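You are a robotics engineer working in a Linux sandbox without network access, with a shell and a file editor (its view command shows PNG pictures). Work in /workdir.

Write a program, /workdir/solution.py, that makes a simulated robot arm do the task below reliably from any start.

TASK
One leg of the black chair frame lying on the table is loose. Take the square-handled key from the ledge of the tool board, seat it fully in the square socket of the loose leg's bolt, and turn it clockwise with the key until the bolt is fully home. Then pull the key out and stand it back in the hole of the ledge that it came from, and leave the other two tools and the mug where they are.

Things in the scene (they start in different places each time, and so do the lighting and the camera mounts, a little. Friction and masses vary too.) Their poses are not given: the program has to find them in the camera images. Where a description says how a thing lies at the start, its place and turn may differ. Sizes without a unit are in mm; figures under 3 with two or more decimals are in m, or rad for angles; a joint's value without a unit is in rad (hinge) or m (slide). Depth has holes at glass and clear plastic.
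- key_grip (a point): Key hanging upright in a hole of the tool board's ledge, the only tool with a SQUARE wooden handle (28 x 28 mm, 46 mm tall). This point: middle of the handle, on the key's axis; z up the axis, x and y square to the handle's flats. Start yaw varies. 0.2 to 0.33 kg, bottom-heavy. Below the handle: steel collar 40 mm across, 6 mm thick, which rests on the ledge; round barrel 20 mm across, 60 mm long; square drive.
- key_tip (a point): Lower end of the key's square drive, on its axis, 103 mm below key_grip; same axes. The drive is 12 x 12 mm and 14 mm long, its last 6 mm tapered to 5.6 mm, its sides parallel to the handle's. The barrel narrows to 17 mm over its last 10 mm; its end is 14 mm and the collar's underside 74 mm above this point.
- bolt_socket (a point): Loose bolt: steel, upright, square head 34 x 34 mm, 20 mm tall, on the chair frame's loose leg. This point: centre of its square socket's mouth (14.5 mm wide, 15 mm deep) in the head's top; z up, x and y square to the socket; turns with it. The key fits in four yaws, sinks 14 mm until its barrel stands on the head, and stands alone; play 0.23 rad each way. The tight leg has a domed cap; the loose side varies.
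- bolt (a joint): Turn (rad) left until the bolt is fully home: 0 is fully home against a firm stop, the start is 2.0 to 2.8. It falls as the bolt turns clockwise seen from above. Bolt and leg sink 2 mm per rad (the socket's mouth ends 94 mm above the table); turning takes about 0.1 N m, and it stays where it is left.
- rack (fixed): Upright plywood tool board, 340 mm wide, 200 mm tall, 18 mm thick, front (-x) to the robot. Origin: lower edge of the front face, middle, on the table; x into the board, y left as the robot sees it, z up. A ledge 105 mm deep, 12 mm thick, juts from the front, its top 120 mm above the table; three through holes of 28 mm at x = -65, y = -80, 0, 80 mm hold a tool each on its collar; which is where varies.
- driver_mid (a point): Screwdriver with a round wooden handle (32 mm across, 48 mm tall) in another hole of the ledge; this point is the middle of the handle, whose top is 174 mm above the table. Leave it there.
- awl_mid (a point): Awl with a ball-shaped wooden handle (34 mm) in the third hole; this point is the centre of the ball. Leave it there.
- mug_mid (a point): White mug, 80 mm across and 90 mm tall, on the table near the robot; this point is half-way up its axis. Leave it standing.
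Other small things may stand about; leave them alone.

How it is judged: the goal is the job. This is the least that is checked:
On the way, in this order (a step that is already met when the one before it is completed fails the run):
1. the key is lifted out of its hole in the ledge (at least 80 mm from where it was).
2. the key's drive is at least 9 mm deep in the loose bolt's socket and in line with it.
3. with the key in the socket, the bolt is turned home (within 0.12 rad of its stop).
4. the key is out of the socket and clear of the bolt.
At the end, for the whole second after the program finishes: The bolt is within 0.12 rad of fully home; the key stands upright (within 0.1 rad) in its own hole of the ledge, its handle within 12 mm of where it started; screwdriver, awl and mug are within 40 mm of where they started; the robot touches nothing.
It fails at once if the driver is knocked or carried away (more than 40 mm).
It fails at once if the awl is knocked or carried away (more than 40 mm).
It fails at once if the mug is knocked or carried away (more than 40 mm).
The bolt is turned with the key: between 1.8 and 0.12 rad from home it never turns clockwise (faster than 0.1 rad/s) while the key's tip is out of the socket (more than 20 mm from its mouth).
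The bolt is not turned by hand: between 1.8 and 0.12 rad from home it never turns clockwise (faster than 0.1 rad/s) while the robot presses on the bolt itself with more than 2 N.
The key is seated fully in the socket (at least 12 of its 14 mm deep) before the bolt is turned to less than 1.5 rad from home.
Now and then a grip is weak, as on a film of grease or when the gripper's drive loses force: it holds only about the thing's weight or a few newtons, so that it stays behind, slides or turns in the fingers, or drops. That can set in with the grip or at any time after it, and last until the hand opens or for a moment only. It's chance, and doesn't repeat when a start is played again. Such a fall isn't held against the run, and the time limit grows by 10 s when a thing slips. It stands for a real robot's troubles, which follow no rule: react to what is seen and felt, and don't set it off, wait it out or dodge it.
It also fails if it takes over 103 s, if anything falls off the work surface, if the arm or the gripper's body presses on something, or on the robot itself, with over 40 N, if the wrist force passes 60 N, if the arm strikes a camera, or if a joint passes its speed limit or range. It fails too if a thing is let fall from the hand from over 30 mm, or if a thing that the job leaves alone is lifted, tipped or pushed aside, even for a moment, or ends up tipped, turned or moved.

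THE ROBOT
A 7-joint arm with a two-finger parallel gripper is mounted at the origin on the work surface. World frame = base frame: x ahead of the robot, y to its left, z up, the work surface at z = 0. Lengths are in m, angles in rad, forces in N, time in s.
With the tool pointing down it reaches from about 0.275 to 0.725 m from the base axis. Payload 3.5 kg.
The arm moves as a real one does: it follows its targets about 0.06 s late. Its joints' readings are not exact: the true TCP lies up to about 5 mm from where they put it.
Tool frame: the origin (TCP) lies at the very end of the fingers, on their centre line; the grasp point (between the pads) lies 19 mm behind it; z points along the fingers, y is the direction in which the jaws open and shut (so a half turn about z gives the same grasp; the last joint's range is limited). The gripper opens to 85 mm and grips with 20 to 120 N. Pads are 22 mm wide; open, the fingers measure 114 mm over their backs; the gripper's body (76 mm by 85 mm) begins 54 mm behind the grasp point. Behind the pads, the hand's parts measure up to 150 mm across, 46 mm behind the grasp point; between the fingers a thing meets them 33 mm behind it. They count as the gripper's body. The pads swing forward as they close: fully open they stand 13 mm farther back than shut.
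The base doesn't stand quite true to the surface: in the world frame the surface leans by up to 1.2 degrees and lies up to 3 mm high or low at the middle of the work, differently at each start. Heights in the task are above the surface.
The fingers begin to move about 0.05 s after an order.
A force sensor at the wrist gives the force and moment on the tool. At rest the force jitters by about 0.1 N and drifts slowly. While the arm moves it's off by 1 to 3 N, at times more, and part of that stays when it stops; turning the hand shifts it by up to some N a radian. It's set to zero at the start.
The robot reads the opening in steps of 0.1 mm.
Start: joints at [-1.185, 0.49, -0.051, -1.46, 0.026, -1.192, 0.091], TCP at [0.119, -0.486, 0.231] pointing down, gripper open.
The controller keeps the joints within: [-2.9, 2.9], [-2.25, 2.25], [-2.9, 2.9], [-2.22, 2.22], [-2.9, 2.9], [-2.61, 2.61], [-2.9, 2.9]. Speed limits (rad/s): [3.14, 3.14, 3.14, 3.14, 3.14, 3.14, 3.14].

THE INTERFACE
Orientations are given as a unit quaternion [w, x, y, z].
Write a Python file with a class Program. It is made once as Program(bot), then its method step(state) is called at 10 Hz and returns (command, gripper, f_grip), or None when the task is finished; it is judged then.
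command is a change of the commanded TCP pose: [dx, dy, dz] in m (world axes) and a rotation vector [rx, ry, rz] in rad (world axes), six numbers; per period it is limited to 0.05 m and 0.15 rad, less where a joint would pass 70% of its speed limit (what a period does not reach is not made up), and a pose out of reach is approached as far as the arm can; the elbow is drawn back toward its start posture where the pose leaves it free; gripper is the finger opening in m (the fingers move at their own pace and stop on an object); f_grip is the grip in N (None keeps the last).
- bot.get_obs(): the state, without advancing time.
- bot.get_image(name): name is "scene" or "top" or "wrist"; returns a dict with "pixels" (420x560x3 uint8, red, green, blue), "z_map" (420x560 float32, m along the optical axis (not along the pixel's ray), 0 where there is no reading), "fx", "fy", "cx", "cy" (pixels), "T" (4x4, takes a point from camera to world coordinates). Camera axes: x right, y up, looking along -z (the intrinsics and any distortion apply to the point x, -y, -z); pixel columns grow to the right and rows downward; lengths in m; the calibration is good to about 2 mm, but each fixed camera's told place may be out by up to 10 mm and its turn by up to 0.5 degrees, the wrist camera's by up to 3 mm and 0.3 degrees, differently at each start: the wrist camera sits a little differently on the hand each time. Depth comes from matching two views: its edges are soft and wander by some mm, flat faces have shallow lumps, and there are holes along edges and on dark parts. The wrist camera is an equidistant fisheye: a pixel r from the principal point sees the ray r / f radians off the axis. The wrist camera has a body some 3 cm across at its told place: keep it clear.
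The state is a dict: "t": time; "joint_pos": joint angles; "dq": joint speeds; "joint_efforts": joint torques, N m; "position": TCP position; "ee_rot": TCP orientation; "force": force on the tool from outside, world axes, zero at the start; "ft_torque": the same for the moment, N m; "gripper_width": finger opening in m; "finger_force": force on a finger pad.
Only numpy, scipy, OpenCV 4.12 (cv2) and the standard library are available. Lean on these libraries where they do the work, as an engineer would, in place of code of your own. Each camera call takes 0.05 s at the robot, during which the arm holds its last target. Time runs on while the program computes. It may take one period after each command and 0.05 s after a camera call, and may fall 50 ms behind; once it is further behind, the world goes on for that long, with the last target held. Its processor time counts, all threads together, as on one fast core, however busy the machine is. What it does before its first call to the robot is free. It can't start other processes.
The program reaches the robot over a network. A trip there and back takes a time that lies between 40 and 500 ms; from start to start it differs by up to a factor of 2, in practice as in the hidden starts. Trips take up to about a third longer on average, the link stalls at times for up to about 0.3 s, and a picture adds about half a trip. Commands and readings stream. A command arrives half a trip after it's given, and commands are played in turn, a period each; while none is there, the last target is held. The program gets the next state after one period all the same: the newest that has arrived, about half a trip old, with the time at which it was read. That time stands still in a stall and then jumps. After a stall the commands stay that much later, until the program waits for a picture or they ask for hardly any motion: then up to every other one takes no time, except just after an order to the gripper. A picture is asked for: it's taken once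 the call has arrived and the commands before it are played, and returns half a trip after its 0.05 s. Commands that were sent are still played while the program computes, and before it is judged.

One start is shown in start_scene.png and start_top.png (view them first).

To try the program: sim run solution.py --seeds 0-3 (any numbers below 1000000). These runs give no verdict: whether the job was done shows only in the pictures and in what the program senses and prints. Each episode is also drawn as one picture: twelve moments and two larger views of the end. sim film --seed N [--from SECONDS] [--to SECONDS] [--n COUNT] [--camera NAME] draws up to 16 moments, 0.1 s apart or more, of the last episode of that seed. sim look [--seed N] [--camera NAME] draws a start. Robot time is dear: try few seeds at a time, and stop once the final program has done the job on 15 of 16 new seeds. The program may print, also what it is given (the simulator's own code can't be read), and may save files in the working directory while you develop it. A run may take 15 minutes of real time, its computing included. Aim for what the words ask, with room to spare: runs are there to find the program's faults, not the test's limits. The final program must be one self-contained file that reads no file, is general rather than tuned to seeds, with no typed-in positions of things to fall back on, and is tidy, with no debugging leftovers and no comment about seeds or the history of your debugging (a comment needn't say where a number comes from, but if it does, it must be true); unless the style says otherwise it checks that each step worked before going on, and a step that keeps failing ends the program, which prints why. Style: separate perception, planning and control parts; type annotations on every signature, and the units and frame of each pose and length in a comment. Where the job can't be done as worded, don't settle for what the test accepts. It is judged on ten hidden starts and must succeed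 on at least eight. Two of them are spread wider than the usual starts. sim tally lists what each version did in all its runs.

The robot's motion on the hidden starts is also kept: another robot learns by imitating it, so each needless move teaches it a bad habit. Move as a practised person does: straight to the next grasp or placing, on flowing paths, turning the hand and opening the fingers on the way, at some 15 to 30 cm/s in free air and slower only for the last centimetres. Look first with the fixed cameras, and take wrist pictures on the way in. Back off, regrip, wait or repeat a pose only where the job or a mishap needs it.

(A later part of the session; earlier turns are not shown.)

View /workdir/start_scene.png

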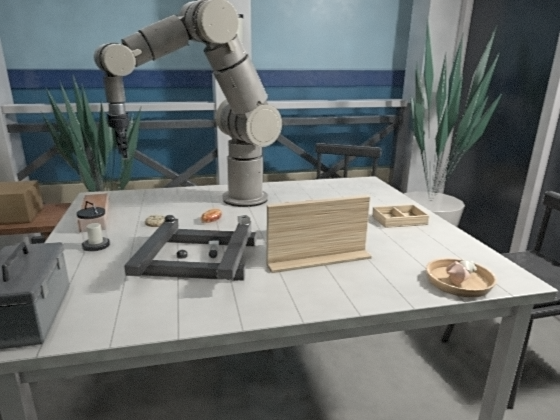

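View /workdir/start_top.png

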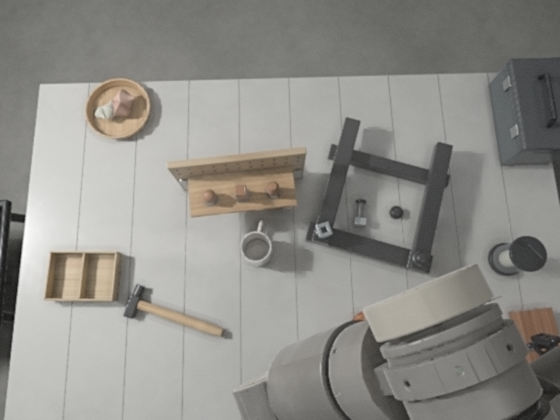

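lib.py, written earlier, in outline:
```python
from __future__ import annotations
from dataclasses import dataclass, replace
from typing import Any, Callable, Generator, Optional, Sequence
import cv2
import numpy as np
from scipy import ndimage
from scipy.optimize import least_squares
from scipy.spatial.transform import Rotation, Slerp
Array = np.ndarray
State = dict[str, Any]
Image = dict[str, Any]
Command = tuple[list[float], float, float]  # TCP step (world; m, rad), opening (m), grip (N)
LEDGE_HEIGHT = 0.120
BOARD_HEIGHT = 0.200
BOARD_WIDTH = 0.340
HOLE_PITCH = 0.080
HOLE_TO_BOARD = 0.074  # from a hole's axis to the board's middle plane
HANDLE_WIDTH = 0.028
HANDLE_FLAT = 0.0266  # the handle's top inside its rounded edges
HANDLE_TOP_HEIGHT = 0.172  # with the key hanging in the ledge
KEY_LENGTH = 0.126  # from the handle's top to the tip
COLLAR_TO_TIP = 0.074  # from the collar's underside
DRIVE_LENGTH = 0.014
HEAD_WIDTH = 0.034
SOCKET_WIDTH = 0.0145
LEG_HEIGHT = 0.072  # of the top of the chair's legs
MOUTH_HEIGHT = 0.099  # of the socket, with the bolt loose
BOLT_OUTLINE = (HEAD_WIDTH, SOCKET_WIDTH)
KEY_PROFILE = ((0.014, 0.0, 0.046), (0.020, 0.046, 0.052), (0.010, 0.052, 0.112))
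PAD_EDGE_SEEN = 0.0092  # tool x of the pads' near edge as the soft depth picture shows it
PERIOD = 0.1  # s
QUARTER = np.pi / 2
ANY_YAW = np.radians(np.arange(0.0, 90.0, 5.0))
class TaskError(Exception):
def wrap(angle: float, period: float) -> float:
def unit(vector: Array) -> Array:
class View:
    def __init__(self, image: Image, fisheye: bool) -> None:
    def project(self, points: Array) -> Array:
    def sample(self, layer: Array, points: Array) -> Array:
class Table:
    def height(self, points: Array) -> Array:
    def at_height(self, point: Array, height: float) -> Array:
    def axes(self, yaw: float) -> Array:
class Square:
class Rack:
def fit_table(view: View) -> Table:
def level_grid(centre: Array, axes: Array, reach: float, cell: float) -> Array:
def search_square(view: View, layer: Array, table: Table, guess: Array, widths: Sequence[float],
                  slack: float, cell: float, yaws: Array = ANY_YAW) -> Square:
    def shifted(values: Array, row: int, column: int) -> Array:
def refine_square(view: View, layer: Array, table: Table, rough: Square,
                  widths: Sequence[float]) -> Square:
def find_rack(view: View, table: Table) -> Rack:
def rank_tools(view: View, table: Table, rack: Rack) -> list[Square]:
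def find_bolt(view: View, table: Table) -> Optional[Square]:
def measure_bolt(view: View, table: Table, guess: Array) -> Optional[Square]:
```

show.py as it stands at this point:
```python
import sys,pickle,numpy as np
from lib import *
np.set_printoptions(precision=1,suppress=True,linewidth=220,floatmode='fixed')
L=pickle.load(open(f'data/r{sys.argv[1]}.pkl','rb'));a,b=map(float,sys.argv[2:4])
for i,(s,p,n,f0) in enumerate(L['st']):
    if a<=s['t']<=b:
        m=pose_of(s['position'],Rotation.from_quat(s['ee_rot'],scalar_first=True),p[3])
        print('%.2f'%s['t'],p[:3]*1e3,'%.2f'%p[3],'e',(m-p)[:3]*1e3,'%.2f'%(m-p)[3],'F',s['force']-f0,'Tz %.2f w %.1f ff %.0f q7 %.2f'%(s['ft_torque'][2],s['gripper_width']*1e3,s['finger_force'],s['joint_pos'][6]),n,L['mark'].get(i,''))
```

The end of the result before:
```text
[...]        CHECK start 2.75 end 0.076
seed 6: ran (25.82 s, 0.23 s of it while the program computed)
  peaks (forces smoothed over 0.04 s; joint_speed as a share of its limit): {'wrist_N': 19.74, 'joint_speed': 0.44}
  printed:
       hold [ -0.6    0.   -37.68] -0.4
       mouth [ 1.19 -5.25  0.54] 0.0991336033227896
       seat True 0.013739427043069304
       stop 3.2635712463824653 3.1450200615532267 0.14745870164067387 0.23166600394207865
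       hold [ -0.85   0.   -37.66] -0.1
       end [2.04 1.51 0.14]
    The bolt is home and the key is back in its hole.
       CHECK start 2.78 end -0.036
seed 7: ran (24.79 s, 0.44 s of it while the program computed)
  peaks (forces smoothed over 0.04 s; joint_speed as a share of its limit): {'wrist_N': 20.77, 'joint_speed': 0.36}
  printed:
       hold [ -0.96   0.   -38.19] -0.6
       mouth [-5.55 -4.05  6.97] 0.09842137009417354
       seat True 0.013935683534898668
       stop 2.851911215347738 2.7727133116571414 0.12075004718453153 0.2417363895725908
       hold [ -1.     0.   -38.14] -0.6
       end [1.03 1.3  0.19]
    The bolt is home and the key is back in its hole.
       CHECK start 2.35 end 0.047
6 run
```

```bash
cd /workdir; cat > an.py <<'E'
import sys,pickle,numpy as np
from lib import *
np.set_printoptions(precision=2,suppress=True,linewidth=220)
for sd in sys.argv[1:]:
    L=pickle.load(open(f'data/r{sd}.pkl','rb'));S=L['st']
    k=[i for i,x in enumerate(S) if 'stroke' in x[2]]
    if not k: continue
    print(sd,'T',np.array([S[i][0]['ft_torque'][2] for i in range(k[-1]-8,k[-1]+14)]))
    F=np.array([S[i][0]['force']-S[i][3] for i in range(k[0],k[-1]+14)]);n=len(k)
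    print('   Fz',F[:n:3,2].round(0),F[n:,2].round(0),'lat',np.hypot(*F[:,:2].T).max().round(1),'q7',S[k[0]][0]['joint_pos'][6].round(2),S[k[-1]][0]['joint_pos'][6].round(2))
E
python3 an.py 2 3 4 5 6 7; python3 show.py 3 24.5 30
```

```text
2 T [0.09 0.1  0.1  0.1  0.08 0.09 0.09 0.17 0.23 0.27 0.32 0.11 0.04 0.04 0.02 0.01 0.01 0.02 0.01 0.01 0.   0.01]
   Fz [19. 25. 23. 14.  9.  8.  7.  8.  6.  5.  5.  4.  5.  4.] [ 7.  6.  5.  0. -2. -1. -1. -1. -2. -2.  1. -2. -0.] lat 6.7 q7 -1.35 1.39
3 T [ 0.1   0.1   0.1   0.1   0.1   0.09  0.1   0.13  0.19  0.23  0.26  0.3   0.22  0.07  0.06  0.03  0.01  0.02  0.02  0.02  0.01 -0.  ]
   Fz [18. 20. 21. 20. 15.  7.  3.  5.  8.  7.  1.  1.  2.  2.  3.  2.  3.  3.] [ 3.  3.  4.  6.  6.  6.  4.  3.  1. -2. -1. -1. -1.] lat 8.0 q7 -1.53 1.25
4 T [0.1  0.1  0.11 0.1  0.1  0.09 0.11 0.18 0.24 0.29 0.28 0.24 0.07 0.06 0.03 0.01 0.01 0.03 0.04 0.01 0.   0.  ]
   Fz [17. 24. 23. 15. 11.  7.  7.  6.  7.  5.  4.  4.  4.  1.  2.  4.] [ 6.  7.  9.  8.  7.  7.  6.  3. -2. -2.  1. -1. -2.] lat 8.3 q7 -1.26 1.7
5 T [ 0.08  0.08  0.07  0.07  0.07  0.07  0.1   0.16  0.23  0.25  0.29  0.19  0.01  0.04  0.02 -0.01 -0.01  0.01  0.   -0.01 -0.   -0.01]
   Fz [16. 18. 21. 16. 11.  8.  7. 10.  9.  6.  5.  4.  5.  5.  4.  0.  2.] [ 5.  6.  7.  3.  3.  4.  4.  1. -1. -2. -0.  1.  1.] lat 9.2 q7 -0.89 2.2
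6 T [ 0.09  0.09  0.08  0.08  0.08  0.07  0.08  0.15  0.18  0.24  0.23  0.31  0.26  0.03  0.05  0.01 -0.02 -0.    0.01  0.04 -0.    0.01]
   Fz [18. 19. 21. 16. 13. 10.  6.  7.  3.  2.  4.  4.  5.  3.  0.  3.  2.  4.  4.  6.] [ 6.  7.  8.  8.  7.  7.  6.  6.  5.  0. -2. -0. -2.] lat 7.6 q7 -0.83 2.23
7 T [ 0.09  0.09  0.09  0.09  0.09  0.09  0.12  0.18  0.24  0.28  0.22  0.05  0.02  0.02  0.    0.    0.02  0.03 -0.01  0.   -0.01 -0.02]
   Fz [17. 20. 20. 16. 11.  9.  8.  7.  8.  5.  4.  4.  5.] [ 7.  8.  6.  7.  7.  6.  4. -3. -2. -1. -1.  0. -0.] lat 8.4 q7 -0.85 1.81
24.86 [505.8 439.7 248.8] 0.42 e [ 0.0 -0.2  2.3] -0.00 F [ 0.2  0.2 -0.5] Tz 0.00 w 27.6 ff 40 q7 0.56 stow_key/follow 
24.96 [506.0 440.0 241.1] 0.42 e [-0.4 -0.3  9.5] -0.00 F [-0.2  0.2 -0.0] Tz 0.00 w 27.6 ff 40 q7 0.56 stow_key/follow 
25.06 [506.2 440.7 228.2] 0.42 e [-1.0  0.1 20.7] -0.00 F [0.3 1.2 0.4] Tz 0.00 w 27.6 ff 40 q7 0.56 stow_key/follow 
25.17 [506.6 441.2 212.4] 0.42 e [-0.4  0.9 30.8] -0.00 F [0.8 1.0 0.6] Tz -0.00 w 27.6 ff 40 q7 0.56 stow_key/follow 
25.27 [506.8 441.2 200.1] 0.42 e [-0.2  0.6 31.0] -0.00 F [1.4 0.0 0.2] Tz -0.00 w 27.6 ff 40 q7 0.55 stow_key/follow 
25.35 [507.0 441.3 188.0] 0.42 e [-1.1  0.9 29.1] 0.00 F [ 0.2  0.1 -0.2] Tz -0.00 w 27.6 ff 40 q7 0.55 stow_key/follow 
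25.47 [507.3 441.3 176.0] 0.42 e [-1.7  0.5 23.3] 0.00 F [0.4 0.4 0.2] Tz 0.00 w 27.6 ff 40 q7 0.55 stow_key/follow 
25.55 [507.5 441.4 164.0] 0.42 e [-1.4  0.7 26.1] 0.00 F [0.9 0.8 0.8] Tz 0.00 w 27.6 ff 40 q7 0.55 stow_key/follow 
25.66 [507.8 441.4 152.0] 0.42 e [-1.2  0.9 25.7] 0.00 F [ 1.0 -0.0  0.4] Tz 0.01 w 27.6 ff 40 q7 0.55 stow_key/follow 
25.75 [507.9 441.4 142.8] 0.42 e [-1.2  0.8 23.9] 0.00 F [ 0.1  1.2 -0.0] Tz -0.00 w 27.6 ff 40 q7 0.54 stow_key/follow 
25.86 [508.0 441.5 138.7] 0.42 e [-1.1  0.8 15.0] 0.00 F [ 0.8 -0.6  0.1] Tz 0.00 w 27.6 ff 40 q7 0.54 stow_key/follow 
25.94 [508.0 441.5 138.7] 0.42 e [-1.3  0.5  5.7] 0.00 F [ 0.1 -0.9 -1.7] Tz -0.00 w 27.6 ff 40 q7 0.54 stow_key/creep_down 
26.06 [508.0 441.5 138.7] 0.42 e [-1.4  0.3 -2.1] 0.00 F [-0.1  0.1 -1.9] Tz 0.00 w 27.6 ff 40 q7 0.54 stow_key/creep_down 
26.17 [508.1 441.5 137.1] 0.42 e [-1.5  0.1 -1.0] 0.00 F [ 0.4  0.2 -0.2] Tz 0.00 w 27.6 ff 40 q7 0.54 stow_key/creep_down 
26.27 [508.1 441.5 135.7] 0.42 e [-1.3  0.7  1.2] 0.00 F [0.2 0.6 0.1] Tz 0.00 w 27.6 ff 40 q7 0.53 stow_key/creep_down 
26.36 [508.1 441.5 135.7] 0.42 e [-0.7  0.8  1.1] 0.00 F [ 0.6  0.3 -0.2] Tz 0.01 w 27.6 ff 40 q7 0.53 stow_key/creep_down 
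26.46 [508.1 441.5 135.7] 0.42 e [-0.3  1.0  0.2] 0.00 F [-3.2 -0.7 14.6] Tz 0.00 w 27.6 ff 42 q7 0.53 stow_key/creep_down 
26.56 [508.1 441.5 135.7] 0.42 e [-0.3  1.0  0.2] 0.00 F [-4.1 -1.2 14.4] Tz -0.01 w 27.6 ff 42 q7 0.53 stow_key/release/wait 
26.67 [508.1 441.5 135.7] 0.42 e [-0.3  1.0  0.2] 0.00 F [-4.1 -1.8 14.6] Tz -0.00 w 27.6 ff 42 q7 0.52 stow_key/release/wait 
26.75 [508.1 441.5 135.7] 0.42 e [-0.4  1.1 -0.7] 0.00 F [0.9 0.7 2.1] Tz 0.00 w 33.4 ff 0 q7 0.52 stow_key/release/wait 
26.84 [508.1 441.5 135.7] 0.42 e [-0.9  0.7 -1.8] 0.00 F [0.0 0.0 2.1] Tz 0.00 w 47.1 ff 0 q7 0.52 stow_key/release/wait 
26.96 [508.0 441.5 139.0] 0.42 e [-0.6  0.9 -5.0] 0.00 F [0.2 0.0 1.9] Tz 0.00 w 54.0 ff 0 q7 0.52 stow_key/follow 
27.07 [507.9 441.4 146.4] 0.42 e [ -0.3   1.0 -12.2] 0.00 F [ 0.2 -0.1  2.0] Tz 0.00 w 54.0 ff 0 q7 0.51 stow_key/follow 
27.16 [507.6 441.4 158.6] 0.42 e [ -0.4   1.0 -23.6] 0.00 F [-0.2 -0.2  1.6] Tz -0.00 w 54.0 ff 0 q7 0.51 stow_key/follow 
27.26 [507.3 441.3 174.7] 0.42 e [ -0.9   0.3 -36.0] 0.00 F [-0.8  0.7 -0.2] Tz 0.01 w 54.0 ff 0 q7 0.51 stow_key/follow 
27.37 [507.0 441.3 190.9] 0.42 e [ -0.4  -0.1 -40.2] 0.00 F [0.2 0.6 2.1] Tz -0.00 w 54.0 ff 0 q7 0.51 stow_key/follow 
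27.46 [506.8 441.2 203.1] 0.42 e [  0.9  -0.7 -37.1] -0.00 F [1.2 0.0 0.6] Tz 0.00 w 54.0 ff 0 q7 0.50 stow_key/follow 
27.54 [506.6 441.2 210.4] 0.42 e [  1.0  -0.2 -29.8] -0.00 F [ 0.5 -0.1 -0.1] Tz 0.00 w 54.0 ff 0 q7 0.50 stow_key/follow 
27.62 [506.5 441.2 213.3] 0.42 e [  0.9   0.2 -19.4] -0.00 F [ 1.5 -0.2  1.3] Tz 0.00 w 54.0 ff 0 q7 0.50 stow_key/follow 
27.77 [506.5 441.2 213.7] 0.42 e [ 0.4  0.8 -5.5] -0.00 F [-0.5 -0.8  2.8] Tz -0.01 w 54.0 ff 0 q7 0.50 stow_key/follow
```

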